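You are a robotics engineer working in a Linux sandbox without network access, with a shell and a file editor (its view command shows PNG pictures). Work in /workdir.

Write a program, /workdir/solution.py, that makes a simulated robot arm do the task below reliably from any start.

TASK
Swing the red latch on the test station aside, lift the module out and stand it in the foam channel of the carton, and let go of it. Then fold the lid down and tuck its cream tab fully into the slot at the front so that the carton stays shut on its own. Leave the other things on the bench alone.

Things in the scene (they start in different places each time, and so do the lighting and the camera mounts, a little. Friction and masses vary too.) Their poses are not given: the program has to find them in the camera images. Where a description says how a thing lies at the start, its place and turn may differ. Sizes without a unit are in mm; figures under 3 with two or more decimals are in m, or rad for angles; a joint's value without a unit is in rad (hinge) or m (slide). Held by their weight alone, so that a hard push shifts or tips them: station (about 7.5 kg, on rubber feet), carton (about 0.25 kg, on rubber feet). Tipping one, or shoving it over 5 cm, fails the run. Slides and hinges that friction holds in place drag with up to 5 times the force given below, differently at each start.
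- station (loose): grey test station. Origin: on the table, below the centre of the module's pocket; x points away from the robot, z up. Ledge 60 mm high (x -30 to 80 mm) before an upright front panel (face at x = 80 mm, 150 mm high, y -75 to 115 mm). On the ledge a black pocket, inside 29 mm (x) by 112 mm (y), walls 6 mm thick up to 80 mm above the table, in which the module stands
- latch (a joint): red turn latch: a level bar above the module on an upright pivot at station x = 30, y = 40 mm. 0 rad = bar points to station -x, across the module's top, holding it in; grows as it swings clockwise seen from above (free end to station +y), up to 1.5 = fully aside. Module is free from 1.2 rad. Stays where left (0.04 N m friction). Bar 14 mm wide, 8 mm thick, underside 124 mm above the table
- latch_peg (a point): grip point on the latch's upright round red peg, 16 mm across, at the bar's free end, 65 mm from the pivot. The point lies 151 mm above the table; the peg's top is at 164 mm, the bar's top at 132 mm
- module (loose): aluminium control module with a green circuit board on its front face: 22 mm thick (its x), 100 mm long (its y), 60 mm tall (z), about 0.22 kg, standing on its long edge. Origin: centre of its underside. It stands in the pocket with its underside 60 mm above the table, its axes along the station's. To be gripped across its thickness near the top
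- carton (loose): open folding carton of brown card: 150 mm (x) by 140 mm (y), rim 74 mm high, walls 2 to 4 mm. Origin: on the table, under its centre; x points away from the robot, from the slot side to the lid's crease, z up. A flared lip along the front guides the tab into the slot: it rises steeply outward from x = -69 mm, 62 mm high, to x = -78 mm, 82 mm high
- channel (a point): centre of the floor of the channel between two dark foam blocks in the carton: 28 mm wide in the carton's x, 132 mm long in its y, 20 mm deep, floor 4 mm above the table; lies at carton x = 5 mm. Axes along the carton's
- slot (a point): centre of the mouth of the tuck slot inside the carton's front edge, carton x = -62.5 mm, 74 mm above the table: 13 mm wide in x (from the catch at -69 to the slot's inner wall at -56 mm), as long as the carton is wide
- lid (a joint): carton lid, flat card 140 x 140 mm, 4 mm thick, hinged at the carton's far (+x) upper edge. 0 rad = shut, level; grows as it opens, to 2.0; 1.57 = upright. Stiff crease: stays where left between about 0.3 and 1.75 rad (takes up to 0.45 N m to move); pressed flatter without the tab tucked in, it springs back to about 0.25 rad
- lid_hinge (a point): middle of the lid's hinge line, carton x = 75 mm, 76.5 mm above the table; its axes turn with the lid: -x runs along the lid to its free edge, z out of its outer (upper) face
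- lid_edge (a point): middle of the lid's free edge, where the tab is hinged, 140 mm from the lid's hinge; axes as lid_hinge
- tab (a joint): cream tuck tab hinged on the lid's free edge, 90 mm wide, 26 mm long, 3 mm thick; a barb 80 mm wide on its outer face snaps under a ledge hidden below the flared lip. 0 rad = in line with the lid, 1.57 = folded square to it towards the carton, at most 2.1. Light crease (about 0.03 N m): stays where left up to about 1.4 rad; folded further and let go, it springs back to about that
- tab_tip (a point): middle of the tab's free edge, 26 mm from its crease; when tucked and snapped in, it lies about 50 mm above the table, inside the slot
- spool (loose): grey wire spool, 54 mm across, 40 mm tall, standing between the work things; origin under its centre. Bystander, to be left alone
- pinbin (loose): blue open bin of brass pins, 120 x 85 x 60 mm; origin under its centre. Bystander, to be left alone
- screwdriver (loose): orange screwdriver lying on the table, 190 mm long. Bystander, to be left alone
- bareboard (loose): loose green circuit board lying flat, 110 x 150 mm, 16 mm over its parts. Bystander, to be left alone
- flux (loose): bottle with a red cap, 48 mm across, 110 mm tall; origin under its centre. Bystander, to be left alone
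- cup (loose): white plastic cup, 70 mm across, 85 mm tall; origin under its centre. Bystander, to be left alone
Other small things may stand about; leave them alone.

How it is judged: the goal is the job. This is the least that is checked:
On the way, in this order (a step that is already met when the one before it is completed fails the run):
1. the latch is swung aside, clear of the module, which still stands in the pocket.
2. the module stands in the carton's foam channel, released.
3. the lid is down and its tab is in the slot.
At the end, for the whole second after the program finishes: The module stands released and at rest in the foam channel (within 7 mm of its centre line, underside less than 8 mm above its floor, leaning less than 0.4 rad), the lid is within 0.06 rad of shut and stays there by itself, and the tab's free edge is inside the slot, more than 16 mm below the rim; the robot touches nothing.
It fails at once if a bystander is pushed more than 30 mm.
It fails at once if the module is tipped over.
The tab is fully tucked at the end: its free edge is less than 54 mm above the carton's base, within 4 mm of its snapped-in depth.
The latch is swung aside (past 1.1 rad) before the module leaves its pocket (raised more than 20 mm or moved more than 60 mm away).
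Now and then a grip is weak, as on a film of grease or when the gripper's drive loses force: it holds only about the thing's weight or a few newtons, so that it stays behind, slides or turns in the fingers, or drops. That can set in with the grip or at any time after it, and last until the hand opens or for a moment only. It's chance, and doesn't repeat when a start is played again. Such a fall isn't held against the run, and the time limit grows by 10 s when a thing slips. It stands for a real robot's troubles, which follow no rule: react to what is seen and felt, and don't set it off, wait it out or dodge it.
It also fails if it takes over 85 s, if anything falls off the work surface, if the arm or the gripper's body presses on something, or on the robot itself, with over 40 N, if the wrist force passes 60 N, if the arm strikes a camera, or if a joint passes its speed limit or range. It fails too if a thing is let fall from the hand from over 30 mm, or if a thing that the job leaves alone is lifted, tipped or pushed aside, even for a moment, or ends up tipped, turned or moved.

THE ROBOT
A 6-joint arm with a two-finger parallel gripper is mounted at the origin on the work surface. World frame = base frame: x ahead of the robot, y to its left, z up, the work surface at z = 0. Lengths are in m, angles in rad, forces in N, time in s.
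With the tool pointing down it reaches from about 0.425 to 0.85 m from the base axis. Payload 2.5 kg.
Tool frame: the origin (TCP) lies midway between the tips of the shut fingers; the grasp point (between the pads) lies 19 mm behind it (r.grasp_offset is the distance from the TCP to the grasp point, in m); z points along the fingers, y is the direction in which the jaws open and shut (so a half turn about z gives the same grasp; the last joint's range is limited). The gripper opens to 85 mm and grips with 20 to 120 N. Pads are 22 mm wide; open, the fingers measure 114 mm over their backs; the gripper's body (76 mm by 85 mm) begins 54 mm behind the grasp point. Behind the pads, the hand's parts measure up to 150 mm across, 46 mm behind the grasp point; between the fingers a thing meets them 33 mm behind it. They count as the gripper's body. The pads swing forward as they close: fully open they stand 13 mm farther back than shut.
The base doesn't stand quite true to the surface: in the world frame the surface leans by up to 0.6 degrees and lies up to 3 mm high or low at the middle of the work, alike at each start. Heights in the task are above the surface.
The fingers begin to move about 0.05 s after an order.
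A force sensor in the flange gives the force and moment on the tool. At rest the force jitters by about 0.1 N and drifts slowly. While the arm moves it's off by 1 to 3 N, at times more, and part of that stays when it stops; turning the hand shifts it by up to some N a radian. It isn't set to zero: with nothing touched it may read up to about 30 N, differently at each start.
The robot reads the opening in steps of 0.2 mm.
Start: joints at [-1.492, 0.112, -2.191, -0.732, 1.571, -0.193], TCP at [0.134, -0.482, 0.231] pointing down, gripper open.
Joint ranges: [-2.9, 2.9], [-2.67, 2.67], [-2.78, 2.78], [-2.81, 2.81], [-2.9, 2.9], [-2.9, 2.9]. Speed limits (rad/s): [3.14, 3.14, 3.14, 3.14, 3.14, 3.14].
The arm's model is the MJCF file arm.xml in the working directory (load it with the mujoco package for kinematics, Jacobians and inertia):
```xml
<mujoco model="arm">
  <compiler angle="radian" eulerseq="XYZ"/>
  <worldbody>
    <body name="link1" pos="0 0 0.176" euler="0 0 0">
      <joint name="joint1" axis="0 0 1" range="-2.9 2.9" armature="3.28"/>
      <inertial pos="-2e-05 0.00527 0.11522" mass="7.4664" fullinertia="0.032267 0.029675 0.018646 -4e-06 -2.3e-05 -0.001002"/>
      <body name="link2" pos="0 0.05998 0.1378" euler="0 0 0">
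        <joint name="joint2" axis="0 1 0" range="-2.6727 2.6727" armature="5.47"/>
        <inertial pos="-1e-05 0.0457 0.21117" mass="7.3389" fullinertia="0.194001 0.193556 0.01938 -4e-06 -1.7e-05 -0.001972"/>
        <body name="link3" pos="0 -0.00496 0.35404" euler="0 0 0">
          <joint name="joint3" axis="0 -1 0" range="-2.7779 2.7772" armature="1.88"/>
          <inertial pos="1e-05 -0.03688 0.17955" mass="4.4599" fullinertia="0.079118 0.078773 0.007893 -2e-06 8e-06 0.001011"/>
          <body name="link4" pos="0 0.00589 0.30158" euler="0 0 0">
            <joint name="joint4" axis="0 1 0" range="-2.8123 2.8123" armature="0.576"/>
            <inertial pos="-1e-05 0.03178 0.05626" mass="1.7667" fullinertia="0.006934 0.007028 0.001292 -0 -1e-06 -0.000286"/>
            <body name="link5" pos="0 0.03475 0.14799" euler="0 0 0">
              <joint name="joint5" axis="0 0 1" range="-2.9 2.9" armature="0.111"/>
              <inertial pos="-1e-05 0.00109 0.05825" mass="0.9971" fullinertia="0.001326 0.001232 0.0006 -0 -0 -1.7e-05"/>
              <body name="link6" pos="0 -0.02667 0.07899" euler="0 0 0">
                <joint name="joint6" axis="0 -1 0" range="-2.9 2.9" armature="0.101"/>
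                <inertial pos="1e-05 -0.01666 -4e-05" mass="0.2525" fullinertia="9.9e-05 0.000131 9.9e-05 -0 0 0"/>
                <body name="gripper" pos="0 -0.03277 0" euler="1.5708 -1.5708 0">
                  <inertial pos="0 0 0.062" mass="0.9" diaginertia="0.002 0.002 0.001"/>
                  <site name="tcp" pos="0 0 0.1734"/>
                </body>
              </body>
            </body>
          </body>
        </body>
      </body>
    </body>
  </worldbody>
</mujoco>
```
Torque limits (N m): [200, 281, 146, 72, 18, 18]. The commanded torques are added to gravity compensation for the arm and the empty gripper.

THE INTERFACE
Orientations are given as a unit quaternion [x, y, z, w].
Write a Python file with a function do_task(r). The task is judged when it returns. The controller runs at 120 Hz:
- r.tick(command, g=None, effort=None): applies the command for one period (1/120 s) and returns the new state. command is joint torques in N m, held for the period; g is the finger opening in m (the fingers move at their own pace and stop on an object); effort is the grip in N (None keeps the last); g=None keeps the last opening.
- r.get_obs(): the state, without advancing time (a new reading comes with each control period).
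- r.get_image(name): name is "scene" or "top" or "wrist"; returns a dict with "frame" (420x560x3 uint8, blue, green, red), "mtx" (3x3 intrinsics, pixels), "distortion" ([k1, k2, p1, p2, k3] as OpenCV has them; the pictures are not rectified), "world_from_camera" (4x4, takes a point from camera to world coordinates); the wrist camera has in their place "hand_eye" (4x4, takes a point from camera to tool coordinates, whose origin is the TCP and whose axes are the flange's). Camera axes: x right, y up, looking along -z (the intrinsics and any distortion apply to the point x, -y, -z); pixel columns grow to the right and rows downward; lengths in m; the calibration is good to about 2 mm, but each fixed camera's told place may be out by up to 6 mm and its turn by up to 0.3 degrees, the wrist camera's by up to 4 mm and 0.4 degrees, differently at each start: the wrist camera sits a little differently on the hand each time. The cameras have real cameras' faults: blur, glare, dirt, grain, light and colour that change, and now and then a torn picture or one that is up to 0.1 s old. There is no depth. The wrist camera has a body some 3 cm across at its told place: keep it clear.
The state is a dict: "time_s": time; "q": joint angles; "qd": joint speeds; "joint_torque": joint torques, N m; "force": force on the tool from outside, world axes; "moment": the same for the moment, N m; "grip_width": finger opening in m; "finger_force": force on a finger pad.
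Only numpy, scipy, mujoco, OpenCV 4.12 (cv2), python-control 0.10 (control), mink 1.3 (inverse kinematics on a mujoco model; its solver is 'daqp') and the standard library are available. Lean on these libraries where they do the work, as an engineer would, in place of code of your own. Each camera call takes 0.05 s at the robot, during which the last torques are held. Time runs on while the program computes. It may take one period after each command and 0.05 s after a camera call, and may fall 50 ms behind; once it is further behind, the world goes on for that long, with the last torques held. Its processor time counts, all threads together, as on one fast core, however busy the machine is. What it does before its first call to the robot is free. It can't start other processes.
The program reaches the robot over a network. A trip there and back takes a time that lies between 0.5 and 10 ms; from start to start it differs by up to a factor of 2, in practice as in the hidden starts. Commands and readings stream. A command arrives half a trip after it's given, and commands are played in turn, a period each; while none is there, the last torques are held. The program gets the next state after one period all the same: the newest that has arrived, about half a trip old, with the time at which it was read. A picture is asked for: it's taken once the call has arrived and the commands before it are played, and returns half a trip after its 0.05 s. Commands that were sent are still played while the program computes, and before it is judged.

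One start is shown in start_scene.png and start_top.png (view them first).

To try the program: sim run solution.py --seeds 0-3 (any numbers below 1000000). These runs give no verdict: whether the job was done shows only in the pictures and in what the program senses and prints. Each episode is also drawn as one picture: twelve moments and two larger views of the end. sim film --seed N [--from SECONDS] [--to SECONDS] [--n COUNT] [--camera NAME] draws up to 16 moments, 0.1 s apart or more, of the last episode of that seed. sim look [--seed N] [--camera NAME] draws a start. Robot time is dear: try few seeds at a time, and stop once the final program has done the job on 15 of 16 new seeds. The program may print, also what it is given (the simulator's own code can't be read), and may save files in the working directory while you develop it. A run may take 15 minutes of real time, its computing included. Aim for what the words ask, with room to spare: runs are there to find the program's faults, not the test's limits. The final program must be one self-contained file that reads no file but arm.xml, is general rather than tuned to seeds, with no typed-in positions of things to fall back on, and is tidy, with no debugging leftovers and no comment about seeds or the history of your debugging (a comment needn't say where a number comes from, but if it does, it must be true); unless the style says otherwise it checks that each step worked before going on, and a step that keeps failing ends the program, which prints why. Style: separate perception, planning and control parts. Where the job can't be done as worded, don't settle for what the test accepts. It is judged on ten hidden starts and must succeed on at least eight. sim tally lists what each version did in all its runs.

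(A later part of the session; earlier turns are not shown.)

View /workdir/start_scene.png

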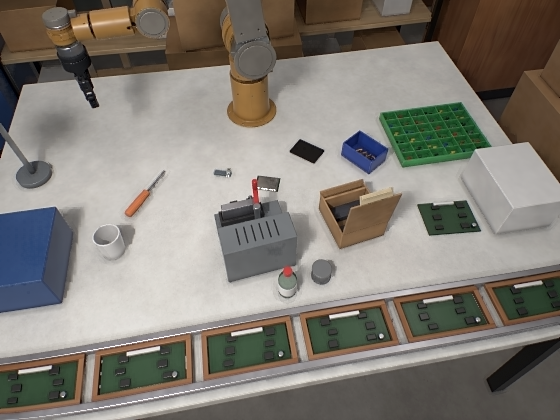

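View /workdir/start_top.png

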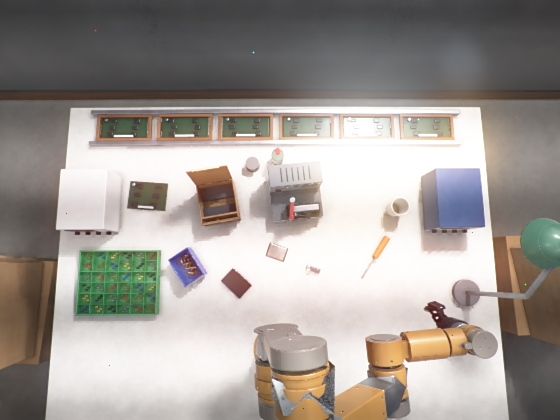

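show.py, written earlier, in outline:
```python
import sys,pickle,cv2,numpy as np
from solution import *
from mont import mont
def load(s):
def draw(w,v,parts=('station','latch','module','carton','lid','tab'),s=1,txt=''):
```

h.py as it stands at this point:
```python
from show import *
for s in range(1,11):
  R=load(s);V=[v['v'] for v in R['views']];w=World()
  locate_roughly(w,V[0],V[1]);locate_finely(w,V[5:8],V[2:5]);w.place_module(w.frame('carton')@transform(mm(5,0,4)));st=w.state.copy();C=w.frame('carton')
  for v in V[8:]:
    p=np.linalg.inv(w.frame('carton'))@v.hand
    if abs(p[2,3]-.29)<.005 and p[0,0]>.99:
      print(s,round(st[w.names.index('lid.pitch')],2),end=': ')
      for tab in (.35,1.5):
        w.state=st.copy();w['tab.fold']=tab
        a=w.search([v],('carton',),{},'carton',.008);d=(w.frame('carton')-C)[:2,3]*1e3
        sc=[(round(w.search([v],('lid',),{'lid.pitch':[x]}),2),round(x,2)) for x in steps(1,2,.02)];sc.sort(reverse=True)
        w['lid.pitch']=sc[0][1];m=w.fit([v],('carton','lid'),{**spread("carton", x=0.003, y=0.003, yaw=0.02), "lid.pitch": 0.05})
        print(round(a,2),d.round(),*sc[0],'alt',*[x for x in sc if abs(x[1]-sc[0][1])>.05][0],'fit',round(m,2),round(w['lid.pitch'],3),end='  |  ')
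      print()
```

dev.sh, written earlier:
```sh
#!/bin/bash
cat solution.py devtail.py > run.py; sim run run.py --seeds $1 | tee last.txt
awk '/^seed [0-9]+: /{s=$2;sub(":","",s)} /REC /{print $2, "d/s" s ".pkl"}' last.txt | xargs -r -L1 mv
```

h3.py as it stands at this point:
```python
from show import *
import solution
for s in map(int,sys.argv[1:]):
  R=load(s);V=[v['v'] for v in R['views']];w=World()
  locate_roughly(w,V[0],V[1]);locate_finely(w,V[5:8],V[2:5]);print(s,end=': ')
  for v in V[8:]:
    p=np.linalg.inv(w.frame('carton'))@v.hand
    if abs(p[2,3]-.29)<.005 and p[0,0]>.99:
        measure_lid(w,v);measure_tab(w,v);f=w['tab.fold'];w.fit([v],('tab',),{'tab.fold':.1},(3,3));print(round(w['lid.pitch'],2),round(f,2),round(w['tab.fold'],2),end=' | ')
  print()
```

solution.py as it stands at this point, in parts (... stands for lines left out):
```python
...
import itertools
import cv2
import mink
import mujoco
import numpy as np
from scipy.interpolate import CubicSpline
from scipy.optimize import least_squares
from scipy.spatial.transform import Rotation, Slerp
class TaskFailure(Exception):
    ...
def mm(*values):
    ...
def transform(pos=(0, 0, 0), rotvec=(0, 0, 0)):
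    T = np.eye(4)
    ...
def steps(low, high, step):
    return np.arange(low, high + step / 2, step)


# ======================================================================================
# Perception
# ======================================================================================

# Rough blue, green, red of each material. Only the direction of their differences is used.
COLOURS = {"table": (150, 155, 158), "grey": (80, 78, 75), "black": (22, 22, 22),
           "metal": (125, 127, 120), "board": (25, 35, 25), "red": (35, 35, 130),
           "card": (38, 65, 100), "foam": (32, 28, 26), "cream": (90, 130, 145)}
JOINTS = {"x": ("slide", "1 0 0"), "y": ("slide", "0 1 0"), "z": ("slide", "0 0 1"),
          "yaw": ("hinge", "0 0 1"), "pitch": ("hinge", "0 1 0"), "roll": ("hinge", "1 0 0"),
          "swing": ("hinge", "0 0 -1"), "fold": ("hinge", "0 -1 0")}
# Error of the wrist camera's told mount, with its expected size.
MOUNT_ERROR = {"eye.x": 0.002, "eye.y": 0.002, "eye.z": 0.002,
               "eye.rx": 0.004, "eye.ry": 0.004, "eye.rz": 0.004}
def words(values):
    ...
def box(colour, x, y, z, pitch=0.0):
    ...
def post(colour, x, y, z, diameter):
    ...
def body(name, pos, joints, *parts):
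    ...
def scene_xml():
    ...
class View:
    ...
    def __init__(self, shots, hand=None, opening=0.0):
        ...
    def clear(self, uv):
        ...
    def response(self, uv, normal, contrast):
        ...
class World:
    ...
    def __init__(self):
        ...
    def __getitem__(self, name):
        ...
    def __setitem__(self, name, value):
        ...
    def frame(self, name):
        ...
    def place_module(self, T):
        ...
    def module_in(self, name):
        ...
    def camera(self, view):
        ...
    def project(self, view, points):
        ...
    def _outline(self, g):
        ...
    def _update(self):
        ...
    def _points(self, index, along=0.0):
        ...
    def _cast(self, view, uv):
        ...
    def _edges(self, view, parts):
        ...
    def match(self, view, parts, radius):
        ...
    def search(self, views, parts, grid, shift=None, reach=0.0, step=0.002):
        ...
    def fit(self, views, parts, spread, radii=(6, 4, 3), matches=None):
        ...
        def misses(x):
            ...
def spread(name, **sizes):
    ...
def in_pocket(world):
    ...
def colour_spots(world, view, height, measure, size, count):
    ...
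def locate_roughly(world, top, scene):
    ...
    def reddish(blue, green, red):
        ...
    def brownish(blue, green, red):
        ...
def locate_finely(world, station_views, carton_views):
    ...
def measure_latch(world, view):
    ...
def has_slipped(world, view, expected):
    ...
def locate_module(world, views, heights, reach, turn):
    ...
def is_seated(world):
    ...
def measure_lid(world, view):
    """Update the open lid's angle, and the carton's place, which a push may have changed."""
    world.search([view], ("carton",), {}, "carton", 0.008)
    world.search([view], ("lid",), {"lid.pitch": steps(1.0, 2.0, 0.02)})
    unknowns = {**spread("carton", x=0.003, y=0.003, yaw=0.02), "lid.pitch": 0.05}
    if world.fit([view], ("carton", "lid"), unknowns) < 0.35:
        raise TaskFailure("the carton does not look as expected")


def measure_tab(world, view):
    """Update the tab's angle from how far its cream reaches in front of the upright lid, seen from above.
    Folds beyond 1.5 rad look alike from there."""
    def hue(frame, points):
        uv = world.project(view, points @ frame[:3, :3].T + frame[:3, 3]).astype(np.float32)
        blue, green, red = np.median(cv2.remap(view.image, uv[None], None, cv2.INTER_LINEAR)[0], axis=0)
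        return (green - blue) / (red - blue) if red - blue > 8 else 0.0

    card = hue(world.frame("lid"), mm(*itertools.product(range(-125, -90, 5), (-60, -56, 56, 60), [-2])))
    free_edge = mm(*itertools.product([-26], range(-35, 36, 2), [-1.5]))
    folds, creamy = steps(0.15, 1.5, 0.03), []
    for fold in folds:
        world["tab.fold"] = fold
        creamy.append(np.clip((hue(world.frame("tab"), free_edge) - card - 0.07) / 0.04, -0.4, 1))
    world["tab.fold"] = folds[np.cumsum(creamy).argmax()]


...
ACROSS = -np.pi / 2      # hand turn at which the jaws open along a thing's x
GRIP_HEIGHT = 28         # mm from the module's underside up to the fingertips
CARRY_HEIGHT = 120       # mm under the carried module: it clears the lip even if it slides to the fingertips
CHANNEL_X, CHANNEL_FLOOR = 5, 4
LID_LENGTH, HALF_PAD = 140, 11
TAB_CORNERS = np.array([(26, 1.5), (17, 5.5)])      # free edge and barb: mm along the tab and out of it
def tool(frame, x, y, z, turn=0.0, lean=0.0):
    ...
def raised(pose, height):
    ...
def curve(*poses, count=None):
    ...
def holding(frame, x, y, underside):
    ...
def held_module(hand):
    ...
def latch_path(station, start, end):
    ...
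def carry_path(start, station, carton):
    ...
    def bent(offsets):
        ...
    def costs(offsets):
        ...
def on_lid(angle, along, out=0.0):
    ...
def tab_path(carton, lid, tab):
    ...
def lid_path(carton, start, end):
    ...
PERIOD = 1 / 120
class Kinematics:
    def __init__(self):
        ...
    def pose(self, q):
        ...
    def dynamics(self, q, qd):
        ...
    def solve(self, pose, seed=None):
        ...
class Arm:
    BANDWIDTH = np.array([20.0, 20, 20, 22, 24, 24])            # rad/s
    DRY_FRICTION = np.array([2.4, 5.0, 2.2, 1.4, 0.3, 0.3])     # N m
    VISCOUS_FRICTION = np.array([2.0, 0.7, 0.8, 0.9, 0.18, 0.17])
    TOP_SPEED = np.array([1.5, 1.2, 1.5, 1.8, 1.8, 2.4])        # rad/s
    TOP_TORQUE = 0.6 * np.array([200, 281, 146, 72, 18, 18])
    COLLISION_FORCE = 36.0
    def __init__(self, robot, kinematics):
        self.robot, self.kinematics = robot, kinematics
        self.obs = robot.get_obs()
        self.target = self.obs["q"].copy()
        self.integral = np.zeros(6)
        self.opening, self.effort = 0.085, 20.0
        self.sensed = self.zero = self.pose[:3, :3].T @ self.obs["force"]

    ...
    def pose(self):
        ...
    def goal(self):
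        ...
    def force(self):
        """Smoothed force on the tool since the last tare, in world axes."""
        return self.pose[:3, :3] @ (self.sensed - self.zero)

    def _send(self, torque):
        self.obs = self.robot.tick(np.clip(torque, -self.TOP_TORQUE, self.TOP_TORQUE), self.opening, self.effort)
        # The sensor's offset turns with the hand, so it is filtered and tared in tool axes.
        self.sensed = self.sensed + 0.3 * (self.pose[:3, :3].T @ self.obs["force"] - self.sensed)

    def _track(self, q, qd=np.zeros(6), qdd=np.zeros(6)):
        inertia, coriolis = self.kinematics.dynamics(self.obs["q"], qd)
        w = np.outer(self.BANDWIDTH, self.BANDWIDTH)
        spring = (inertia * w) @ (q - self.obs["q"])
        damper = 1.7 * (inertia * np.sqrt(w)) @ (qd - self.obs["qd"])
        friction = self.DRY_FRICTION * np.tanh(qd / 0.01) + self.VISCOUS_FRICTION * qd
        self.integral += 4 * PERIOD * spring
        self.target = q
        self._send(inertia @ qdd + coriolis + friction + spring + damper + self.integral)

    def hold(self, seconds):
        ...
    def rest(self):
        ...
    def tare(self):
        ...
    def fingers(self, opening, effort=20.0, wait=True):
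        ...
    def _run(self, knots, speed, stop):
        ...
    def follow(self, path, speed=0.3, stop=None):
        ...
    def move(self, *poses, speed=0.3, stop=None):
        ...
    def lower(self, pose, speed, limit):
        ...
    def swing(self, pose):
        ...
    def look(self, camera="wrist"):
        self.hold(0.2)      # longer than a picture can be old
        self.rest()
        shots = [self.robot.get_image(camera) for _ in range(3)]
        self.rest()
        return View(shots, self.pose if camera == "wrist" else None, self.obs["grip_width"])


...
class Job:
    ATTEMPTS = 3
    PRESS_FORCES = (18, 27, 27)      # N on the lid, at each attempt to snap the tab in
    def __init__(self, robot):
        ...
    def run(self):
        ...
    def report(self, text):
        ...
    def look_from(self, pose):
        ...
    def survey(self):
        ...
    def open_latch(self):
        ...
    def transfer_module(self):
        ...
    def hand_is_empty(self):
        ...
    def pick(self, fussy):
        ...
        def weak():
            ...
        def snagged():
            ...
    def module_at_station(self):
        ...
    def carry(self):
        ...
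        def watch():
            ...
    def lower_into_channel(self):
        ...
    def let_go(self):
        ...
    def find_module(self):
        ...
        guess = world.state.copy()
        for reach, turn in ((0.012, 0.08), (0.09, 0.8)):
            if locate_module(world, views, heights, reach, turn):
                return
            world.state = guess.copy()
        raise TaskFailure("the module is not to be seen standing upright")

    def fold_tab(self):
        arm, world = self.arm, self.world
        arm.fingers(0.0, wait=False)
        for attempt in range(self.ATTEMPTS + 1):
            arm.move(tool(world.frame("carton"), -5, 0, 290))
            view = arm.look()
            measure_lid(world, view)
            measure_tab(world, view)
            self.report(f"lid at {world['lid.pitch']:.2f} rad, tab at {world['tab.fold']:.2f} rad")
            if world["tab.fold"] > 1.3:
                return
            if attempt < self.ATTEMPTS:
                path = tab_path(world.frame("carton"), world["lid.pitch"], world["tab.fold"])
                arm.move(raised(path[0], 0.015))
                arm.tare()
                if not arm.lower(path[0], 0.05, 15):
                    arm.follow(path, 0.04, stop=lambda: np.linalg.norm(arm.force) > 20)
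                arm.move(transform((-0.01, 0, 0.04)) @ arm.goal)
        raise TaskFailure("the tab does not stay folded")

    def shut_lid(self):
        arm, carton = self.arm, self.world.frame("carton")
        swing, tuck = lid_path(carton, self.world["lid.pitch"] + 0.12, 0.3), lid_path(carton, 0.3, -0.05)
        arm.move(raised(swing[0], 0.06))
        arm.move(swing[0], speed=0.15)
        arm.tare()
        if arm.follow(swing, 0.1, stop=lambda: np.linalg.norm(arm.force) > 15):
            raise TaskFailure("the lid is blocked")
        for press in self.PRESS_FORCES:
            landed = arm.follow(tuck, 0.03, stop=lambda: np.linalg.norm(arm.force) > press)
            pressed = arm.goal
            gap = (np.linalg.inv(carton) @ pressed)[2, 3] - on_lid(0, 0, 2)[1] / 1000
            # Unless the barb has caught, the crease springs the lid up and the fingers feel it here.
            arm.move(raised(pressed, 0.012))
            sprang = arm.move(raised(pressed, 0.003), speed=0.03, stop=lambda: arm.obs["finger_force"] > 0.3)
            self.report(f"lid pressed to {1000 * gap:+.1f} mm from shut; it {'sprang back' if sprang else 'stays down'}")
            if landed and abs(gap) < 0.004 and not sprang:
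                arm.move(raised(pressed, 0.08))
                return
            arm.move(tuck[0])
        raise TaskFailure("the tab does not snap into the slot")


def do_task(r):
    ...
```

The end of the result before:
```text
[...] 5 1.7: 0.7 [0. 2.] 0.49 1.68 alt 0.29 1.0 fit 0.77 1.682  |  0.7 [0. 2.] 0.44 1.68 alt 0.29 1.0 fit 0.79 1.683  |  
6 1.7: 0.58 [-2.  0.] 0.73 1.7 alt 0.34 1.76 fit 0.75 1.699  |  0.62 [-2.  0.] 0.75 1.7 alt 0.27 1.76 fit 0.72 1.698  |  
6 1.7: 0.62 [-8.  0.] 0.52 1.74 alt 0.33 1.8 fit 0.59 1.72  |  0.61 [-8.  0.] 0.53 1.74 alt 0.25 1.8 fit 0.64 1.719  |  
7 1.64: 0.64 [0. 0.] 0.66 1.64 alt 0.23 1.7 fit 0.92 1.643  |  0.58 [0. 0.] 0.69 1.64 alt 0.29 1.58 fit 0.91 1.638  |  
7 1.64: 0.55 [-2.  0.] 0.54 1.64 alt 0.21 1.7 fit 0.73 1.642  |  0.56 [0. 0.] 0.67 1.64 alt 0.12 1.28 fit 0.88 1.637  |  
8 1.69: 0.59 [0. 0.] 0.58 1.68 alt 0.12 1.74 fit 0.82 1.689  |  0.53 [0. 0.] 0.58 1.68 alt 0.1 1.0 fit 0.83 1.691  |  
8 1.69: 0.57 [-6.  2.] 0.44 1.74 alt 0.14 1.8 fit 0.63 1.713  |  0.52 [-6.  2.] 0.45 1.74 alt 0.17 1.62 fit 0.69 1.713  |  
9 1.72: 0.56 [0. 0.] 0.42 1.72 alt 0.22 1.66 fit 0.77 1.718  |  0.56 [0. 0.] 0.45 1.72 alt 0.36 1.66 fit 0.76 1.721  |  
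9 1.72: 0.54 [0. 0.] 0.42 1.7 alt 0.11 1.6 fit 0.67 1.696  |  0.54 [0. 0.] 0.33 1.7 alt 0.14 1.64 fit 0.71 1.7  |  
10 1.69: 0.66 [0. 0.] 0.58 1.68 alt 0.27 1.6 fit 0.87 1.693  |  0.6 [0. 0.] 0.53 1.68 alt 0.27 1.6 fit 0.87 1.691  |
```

```bash
cd /workdir; cat > h.py <<'E'
from show import *
I=[]
for s in (1,6,8):
  R=load(s);V=[v['v'] for v in R['views']];w=World()
  locate_roughly(w,V[0],V[1]);locate_finely(w,V[5:8],V[2:5]);w.place_module(w.frame('carton')@transform(mm(5,0,4)))
  for v in V[8:]:
    p=np.linalg.inv(w.frame('carton'))@v.hand
    if abs(p[2,3]-.29)<.005 and p[0,0]>.99: I.append(draw(w,v,('carton','lid'),2)[:540,260:860])
mont(I[::2]+I[1::2],3,'m.png');plotlog(load(6),33.5,41)
E
python h.py
```

View /workdir/m.png

View /workdir/m2.png

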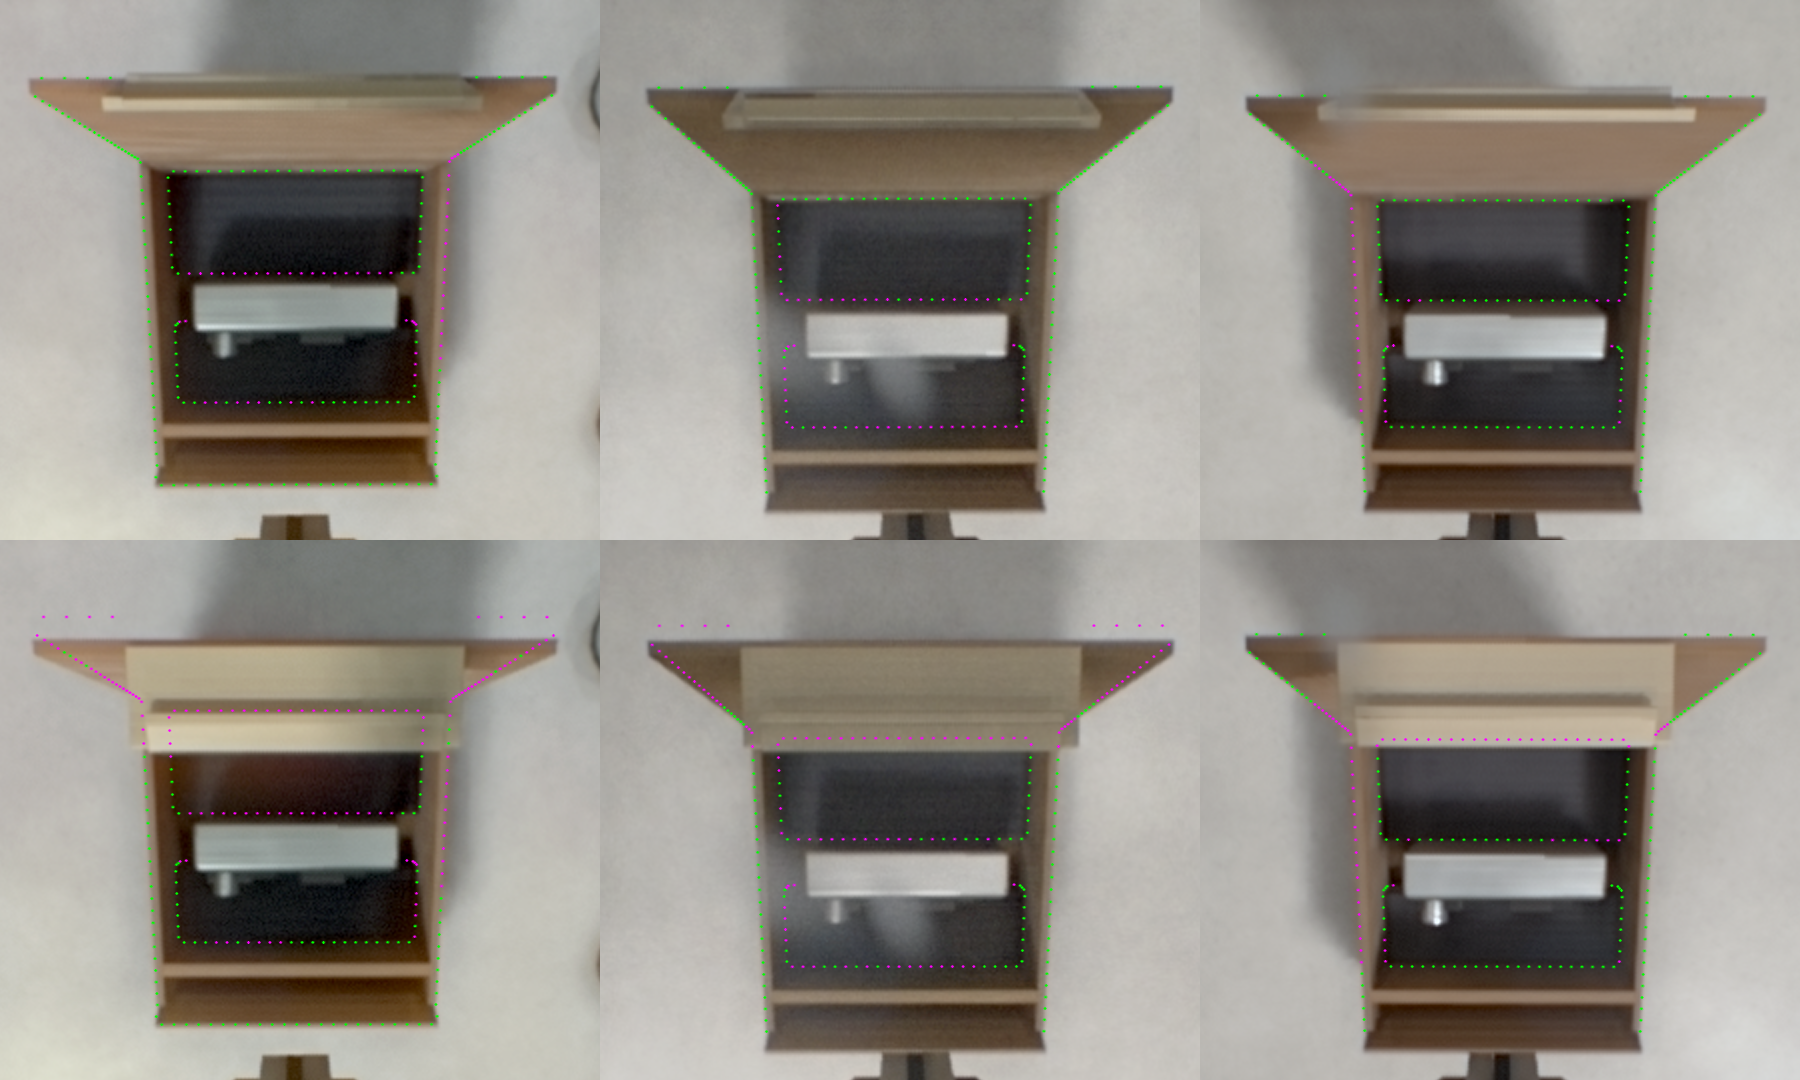

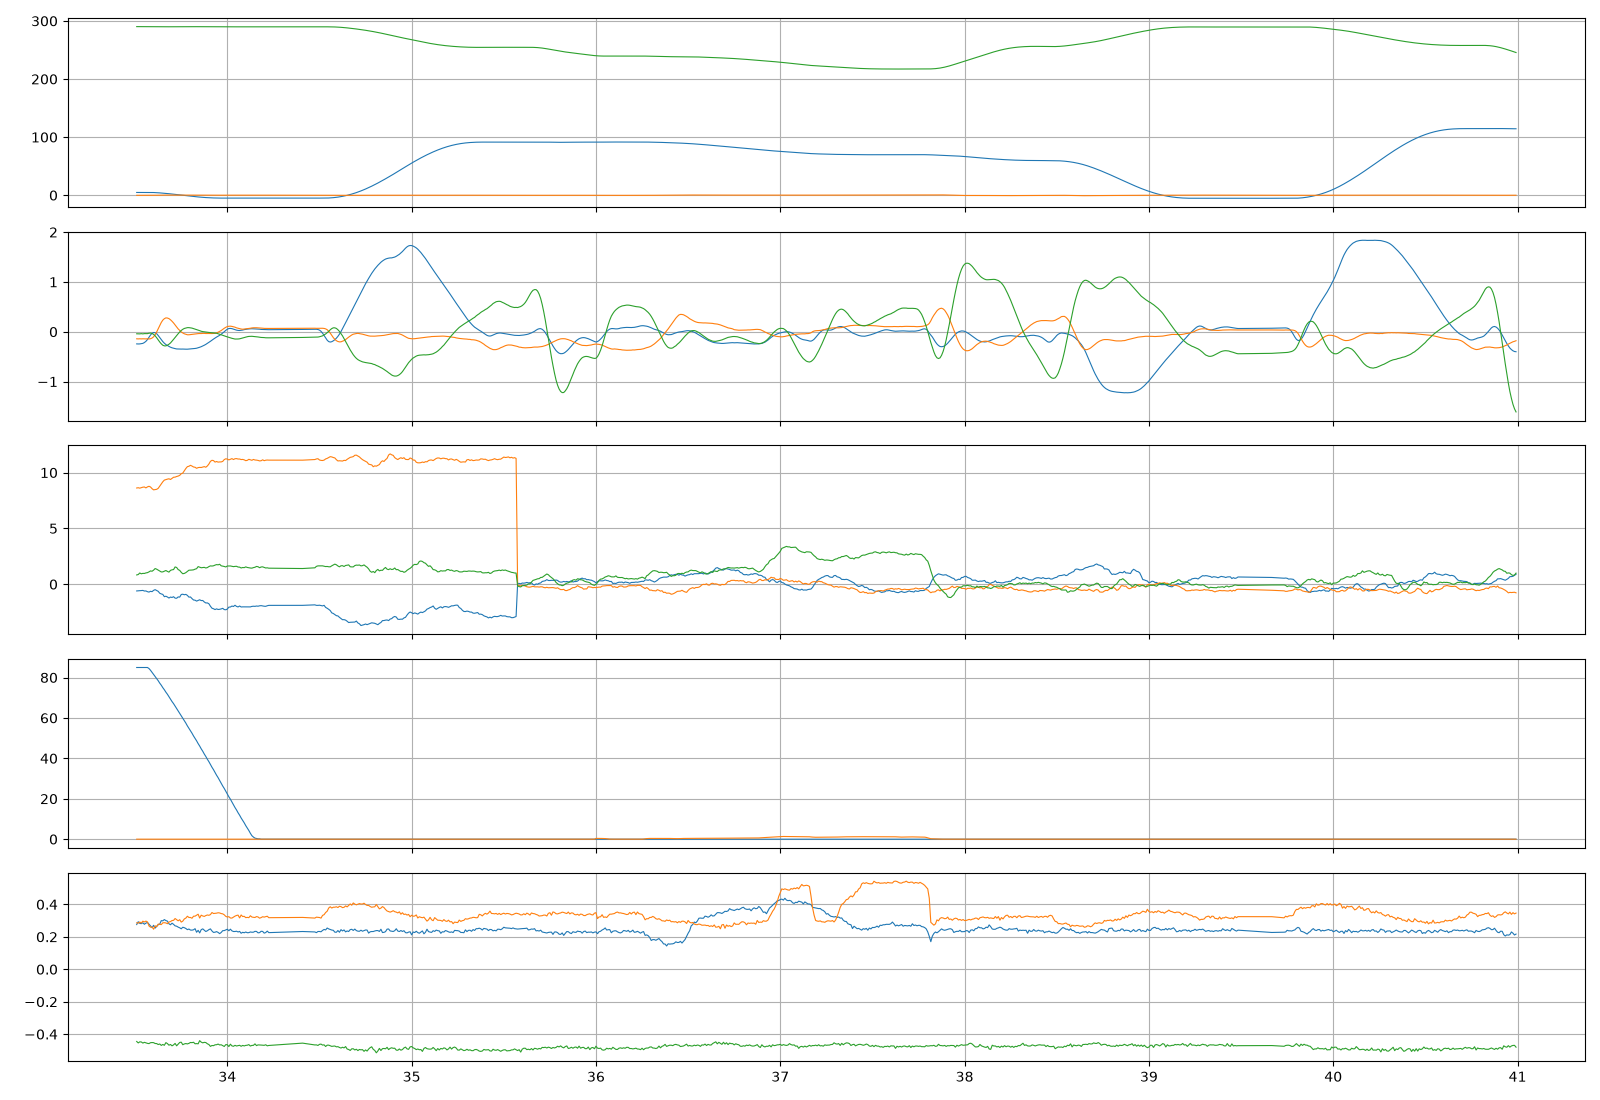

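```bash
cd /workdir; python - <<'E'
s=open('solution.py').read()
def rep(a,b):
    global s
    assert a in s,a
    s=s.replace(a,b)
rep('''    world.search([view], ("carton",), {}, "carton", 0.008)
''','')
rep('steps(1.0, 2.0, 0.02)}','world["lid.pitch"] + steps(-0.3, 0.2, 0.02)}')
rep('''x=0.003, y=0.003, yaw=0.02), "lid.pitch": 0.05}
    if world.fit([view], ("carton", "lid"), unknowns) < 0.35''','''x=0.002, y=0.002, yaw=0.02), "lid.pitch": 0.05}
    if world.fit([view], ("carton", "lid"), unknowns, (5, 3, 3)) < 0.3''')
rep('-5, 0, 290))','-20, 0, 305))')
rep('''                arm.move(transform((-0.01, 0, 0.04)) @ arm.goal)
''','''                arm.move(transform((-0.01, 0, 0.04)) @ arm.goal)
                world["tab.fold"] = 1.5      # expected now; the next look tells
''')
rep('''        self.hold(0.2)      # longer than a picture can be old
''','''        self.hold(0.05)
        self.tare()      # the arm has then stood still for longer than a picture can be old
''')
open('solution.py','w').write(s)
E
sed -i "s/print(s,end=': ')/print(s,end=': ');w.place_module(w.frame('carton')@transform(mm(5,0,4)))/; s/,end=' | ')/,(w.frame('carton')[:2,3]*1e3).round(1),end=' | ');w['tab.fold']=1.5/" h3.py; python h3.py 1 2 3 4 5 6 7 8 9 10
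python - <<'E'
import pickle,numpy as np
for s in range(1,12):
    L=np.array(pickle.load(open(f'/workdir/d/s{s}.pkl','rb'))['log']);print(s,np.linalg.norm(L[L[:,0]<13,13:16],axis=1).max().round(1),end='; ')
E
cat > injC.py <<'E'
Job.PRESS_FORCES=(6,18,27)
_c=Job.carry;_S={'n':0}
def _carry(self):
    if _S['n']: return _c(self)
    _S['n']=1;a,w=self.arm,self.world
    p=carry_path(a.goal,w.frame('station'),w.frame('carton'))[:9];a.follow(p,.4)
    T=w.frame('table');x,y=a.goal[:2,3]*1e3;a.tare()
    G=held_module(a.goal)
    P=T@transform(rotvec=(0,0,0));a.move(tool(P,x-25,y+10,150,ACROSS+.35));a.lower(tool(P,x-25,y+10,24,ACROSS+.35),.08,6);a.fingers(.036);a.move(raised(a.goal,.12));a.move(p[-1])
    w.place_module(G);return False
Job.carry=_carry
E
./dev.sh 10 injC.py
```

```text
1: 1.62 0.36 0.35 [613.7 182.9] | 1.58 1.5 1.53 [613.7 183. ] | 
2: 1.72 0.42 0.42 [571.8 111.6] | 1.71 1.23 1.2 [572.  111.5] | 1.7 1.5 1.57 [571.9 111.6] | 
3: 1.67 0.54 0.5 [457.4 303.2] | 1.64 1.5 1.53 [458.8 303. ] | 
4: 1.71 0.33 0.31 [ 519.6 -237.6] | 1.7 1.08 1.15 [ 519.6 -237.6] | 1.69 1.5 1.55 [ 519.5 -237.6] | 
5: 1.71 0.48 0.52 [560.1 188.1] | 1.68 1.5 1.55 [560.1 188.2] | 
6: 1.7 0.45 0.44 [ 547.8 -241.7] | 1.67 1.5 1.57 [ 548.3 -241.7] | 
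7: 1.64 0.36 0.39 [466.7 330.2] | 1.64 0.24 0.25 [466.5 330.1] | 
8: 1.69 0.33 0.34 [ 554.7 -220.9] | 1.69 1.5 1.58 [ 554.6 -220.9] | 
9: 1.72 0.48 0.48 [592.8 161.5] | 1.7 1.5 1.58 [593.8 161.8] | 
10: 1.69 0.57 0.57 [ 595.  -135.2] | 
1 7.1; 2 6.6; 3 5.9; 4 10.6; 5 25.5; 6 15.3; 7 17.6; 8 16.4; 9 15.9; 10 27.8; 11 16.6; seed 10: ran (36.75 s, 2.92 s of it while the program computed)
  peaks (forces smoothed over 0.04 s; joint_speed as a share of its limit): {'wrist_N': 16.32, 'joint_speed': 0.76}
  printed:
     13.5 s  station and carton located, 80% of their edges confirmed
     19.6 s  latch at 1.47 rad
     33.4 s  stopped: the module is not to be seen standing upright
    REC d/r_221727769.pkl
seed 10 drawn, picture: /workdir/pics/film_15_10.png
1 run
```

```bash
cd /workdir; cat > h.py <<'E'
from show import *
np.set_printoptions(precision=2,suppress=True,linewidth=200)
k=Kinematics()
for s in (1,5,7,10):
    L=np.array(pickle.load(open(f'd/s{s}.pkl','rb'))['log']);L=L[L[:,0]<13][::5];Rm=np.array([k.pose(q)[:3,:3] for q in L[:,1:7]]);F=L[:,18:21]
    for nm,A in (('tool',Rm),('world',Rm*0+np.eye(3)),('both',np.concatenate([Rm,Rm*0+np.eye(3)],2))):
        A=A.reshape(-1,A.shape[2]);x=np.linalg.lstsq(A,F.ravel(),rcond=1e-3)[0];print(s,nm,x,np.abs(A@x-F.ravel()).max().round(1))
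R=load(10);w=World();I=[]
for v in R['views'][-2:]:
    w.state=R['notes'][-1][2].copy();w['module.z']=0;I.append(draw(w,v['v'],('module',),1))
V=[v['v'] for v in R['views'][-2:]];print(locate_module(w,V,[0.],.09,.8),w.fit(V,('module',),{'module.x':1e-4},(3,)))
I+=[draw(w,v,('module',),1) for v in V]
R=load(7);V=[v['v'] for v in R['views']];w=World();locate_roughly(w,V[0],V[1]);locate_finely(w,V[5:8],V[2:5])
for v in V[8:]:
    p=np.linalg.inv(w.frame('carton'))@v.hand
    if abs(p[2,3]-.29)<.005 and p[0,0]>.99:
        im=draw(w,v,None,1);I.append(im);T=w.frame('lid');P=mm(*itertools.product(range(-125, -90, 5), (-60, -56, 56, 60), [-2]))@T[:3,:3].T+T[:3,3]
        uv=w.project(v,P);c=cv2.remap(v.image,uv[None].astype(np.float32),None,1)[0];print((c[:,1]-c[:,0])/(c[:,2]-c[:,0]))
        for u in uv: cv2.circle(im,tuple(np.int32(u)),0,(0,255,0))
mont(I,3,'m.png')
E
python h.py
```

View /workdir/m.png

```text
1 tool [6.15 0.16 2.71] 5.9
1 world [-0.51 -4.12 -2.92] 10.5
1 both [ 6.05 -2.3  -4.92 -2.76 -1.56 -7.99] 3.0
5 tool [3.18 1.71 2.04] 19.9
5 world [  1.69 -10.16  -1.87] 6.9
5 both [ -4.05   0.43  -8.02   3.27 -12.4   -9.73] 3.0
7 tool [ 2.96 -0.82 -0.84] 13.2
7 world [ 0.23 -7.34  0.97] 5.5
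7 both [-0.93 -3.27 -2.89 -0.91 -8.51 -2.13] 3.4
10 tool [-6.19 -3.58 -6.78] 18.6
10 world [ 3.79 12.1   7.18] 5.5
10 both [-1.23  2.55  1.72  5.22 12.06  9.08] 2.2
False 0.2608695652173913
[0.58 0.58 0.58 0.56 0.57 0.57 0.55 0.57 0.56 0.57 0.58 0.57 0.56 0.56 0.56 0.57 0.56 0.58 0.56 0.55 0.58 0.64 0.58 0.58 0.6  0.62 0.53 0.59]
[0.56 0.54 0.54 0.54 0.56 0.54 0.52 0.55 0.54 0.52 0.51 0.55 0.54 0.52 0.5  0.53 0.52 0.51 0.5  0.53 0.53 0.54 0.52 0.52 0.51 0.56 0.54 0.5 ]
```

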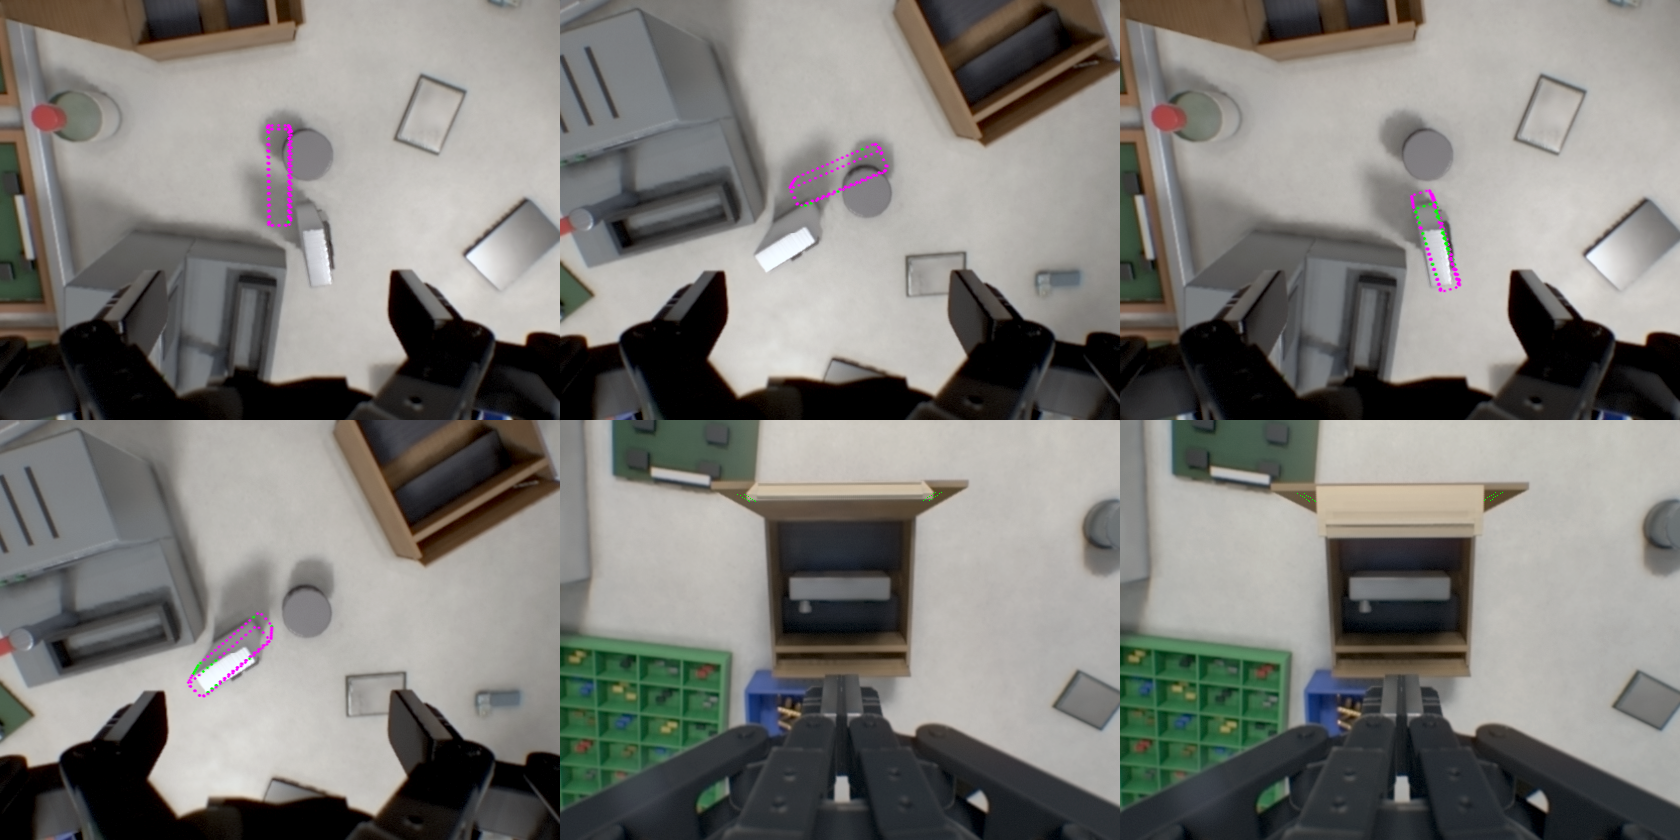

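```bash
cd /workdir; cat > h.py <<'E'
from show import *
import matplotlib;matplotlib.use('Agg');import matplotlib.pyplot as P
_,ax=P.subplots(5,5,figsize=(18,13));ax=iter(ax.ravel())
for s in (1,2,3,4,5,6,7,8,9):
  R=load(s);V=[v['v'] for v in R['views']];w=World()
  locate_roughly(w,V[0],V[1]);locate_finely(w,V[5:8],V[2:5]);w.place_module(w.frame('carton')@transform(mm(5,0,4)))
  for v in V[8:]:
    p=np.linalg.inv(w.frame('carton'))@v.hand
    if abs(p[2,3]-.29)<.005 and p[0,0]>.99:
        measure_lid(w,v);F=steps(0.15,1.5,.03);C=[]
        def col(T,pts): return np.median(cv2.remap(v.image,w.project(v,pts@T[:3,:3].T+T[:3,3]).astype(np.float32)[None],None,1)[0],axis=0)+1
        b0,g0,r0=col(w.frame('lid'),mm(*itertools.product(range(-125, -90, 5), (-62, -58, 58, 62), [-2])))
        for f in F:
            w['tab.fold']=f;C.append(col(w.frame('tab'),mm(*itertools.product([-26], range(-35, 36, 2), [-1.5]))))
        b,g,r=np.array(C).T;a=next(ax);a.plot(F,g/r-g0/r0,'g',F,(g-b)/np.maximum(r-b,5)-(g0-b0)/(r0-b0),'k',F,.3*np.log(g/g0),'r');a.set_ylim(-.2,.3);a.set_title(str(s));a.grid()
P.tight_layout();P.savefig('m.png')
E
python h.py
```

View /workdir/m.png

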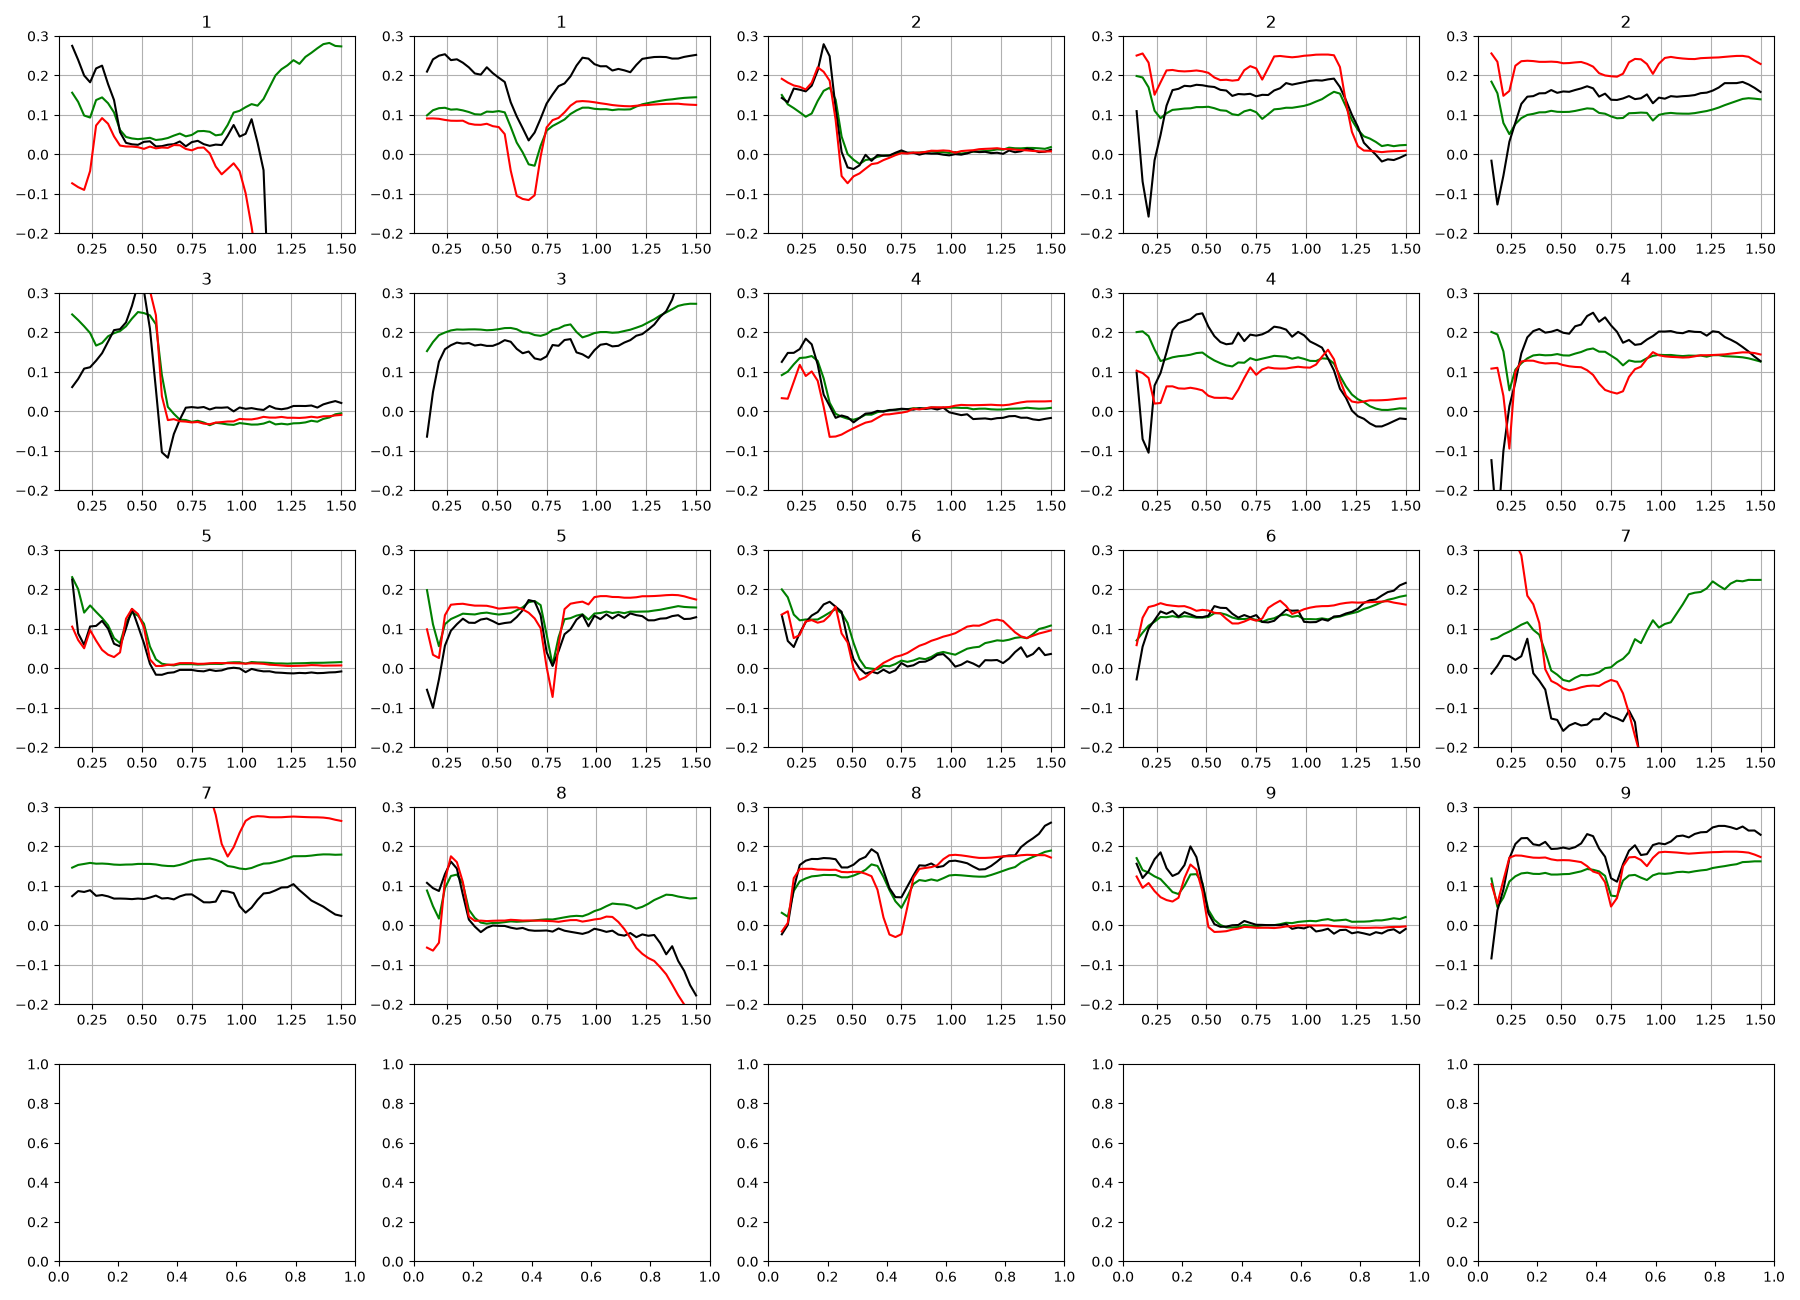

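```bash
cd /workdir; python - <<'E'
s=open('solution.py').read()
def rep(a,b):
    global s
    assert a in s,a
    s=s.replace(a,b)
def between(a,b,new):
    global s
    i=s.index(a);j=s.index(b,i);s=s[:i]+new+s[j:]
between('    def hue(','    world["tab.fold"] = folds[','''    def creaminess(frame, points):
        """Cream is yellower, paler and brighter than card; no one of these tells under every light."""
        uv = world.project(view, points @ frame[:3, :3].T + frame[:3, 3]).astype(np.float32)
        blue, green, red = 1 + np.median(cv2.remap(view.image, uv[None], None, cv2.INTER_LINEAR)[0], axis=0)
        hue = (green - blue) / (red - blue) if red - blue > 8 else 0.0
        return hue + green / red + 0.15 * np.log(green)

    card = creaminess(world.frame("lid"), mm(*itertools.product(range(-125, -90, 5), (-62, -58, 58, 62), [-2])))
    free_edge = mm(*itertools.product([-26], range(-35, 36, 2), [-1.5]))
    folds, creamy = steps(0.15, 1.5, 0.03), []
    for fold in folds:
        world["tab.fold"] = fold
        creamy.append(np.clip((creaminess(world.frame("tab"), free_edge) - card - 0.2) / 0.08, -0.5, 1))
''')
rep('"metal": (125, 127, 120)','"metal": (140, 143, 140)')
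rep('''self.sensed = self.zero = self.pose[:3, :3].T @ self.obs["force"]''','''self.sensed = self.zero = self.obs["force"].copy()''')
rep('return self.pose[:3, :3] @ (self.sensed - self.zero)','return self.sensed - self.zero')
between("        # The sensor's offset turns",'    def _track','''        self.sensed = self.sensed + 0.3 * (self.obs["force"] - self.sensed)

''')
between('    def fold_tab','    def shut_lid','''    def look_at_tab(self):
        arm, world = self.arm, self.world
        arm.move(tool(world.frame("carton"), -20, 0, 305))
        view = arm.look()
        measure_lid(world, view)
        measure_tab(world, view)
        self.report(f"lid at {world['lid.pitch']:.2f} rad, tab at {world['tab.fold']:.2f} rad")

    def fold_tab(self):
        """Fold the tab while the lid is upright, so that it points into the slot when the lid comes down."""
        arm, world = self.arm, self.world
        arm.fingers(0.0, wait=False)
        self.look_at_tab()
        for _ in range(self.ATTEMPTS):
            path = tab_path(world.frame("carton"), world["lid.pitch"], min(world["tab.fold"], 0.6))
            arm.move(raised(path[0], 0.015))
            arm.tare()
            if not arm.lower(path[0], 0.05, 15):
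                arm.follow(path, 0.04, stop=lambda: np.linalg.norm(arm.force) > 20)
            arm.move(transform((-0.01, 0, 0.04)) @ arm.goal)
            world["tab.fold"] = 1.5      # expected now; the look tells
            self.look_at_tab()
            if world["tab.fold"] > 1.3:
                return
        raise TaskFailure("the tab does not stay folded")

''')
open('solution.py','w').write(s)
E
python h3.py 1 2 3 4 5 6 7 8 9; sed -i 's/x-25,y+10/x+70,y-15/g; s/ACROSS+.35/ACROSS+.25/g' injC.py; sed -i 's/a.move(p\[-1\])/a.move(p[-1])/' injC.py;  ./dev.sh 10 injC.py
```

```text
1: 1.62 0.36 0.35 [613.7 182.9] | 1.58 1.5 1.53 [613.7 183. ] | 
2: 1.72 0.42 0.42 [571.8 111.6] | 1.71 1.23 1.2 [572.  111.5] | 1.7 1.5 1.57 [571.9 111.6] | 
3: 1.67 0.57 0.58 [457.4 303.2] | 1.64 1.5 1.53 [458.8 303. ] | 
4: 1.71 0.33 0.31 [ 519.6 -237.6] | 1.7 1.14 1.16 [ 519.6 -237.6] | 1.69 1.5 1.55 [ 519.5 -237.6] | 
5: 1.71 0.51 0.52 [560.1 188.1] | 1.68 1.5 1.55 [560.1 188.1] | 
6: 1.7 0.48 0.5 [ 547.8 -241.7] | 1.67 1.5 1.57 [ 548.3 -241.7] | 
7: 1.64 0.33 0.31 [466.7 330.2] | 1.64 1.5 1.5 [466.5 330.1] | 
8: 1.69 0.33 0.34 [ 554.7 -220.9] | 1.69 1.5 1.58 [ 554.6 -220.9] | 
9: 1.72 0.48 0.48 [592.8 161.5] | 1.7 1.5 1.58 [593.8 161.8] | 
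seed 10: ran (78.19 s, 3.12 s of it while the program computed)
  peaks (forces smoothed over 0.04 s; joint_speed as a share of its limit): {'wrist_N': 21.91, 'joint_speed': 0.76}
  printed:
     13.6 s  station and carton located, 80% of their edges confirmed
     19.8 s  latch at 1.47 rad
     22.6 s  the grip did not hold during the lift
     52.8 s  module set down +0.5 mm from the expected height
     57.6 s  module stands in the channel
     58.6 s  lid at 1.69 rad, tab at 0.57 rad
     63.8 s  lid at 1.69 rad, tab at 1.50 rad
     72.0 s  lid pressed to +11.6 mm from shut; it stays down
     75.8 s  lid pressed to -1.5 mm from shut; it stays down
     76.7 s  done
    REC d/r_221892128.pkl
seed 10 drawn, picture: /workdir/pics/film_16_10.png
1 run
```

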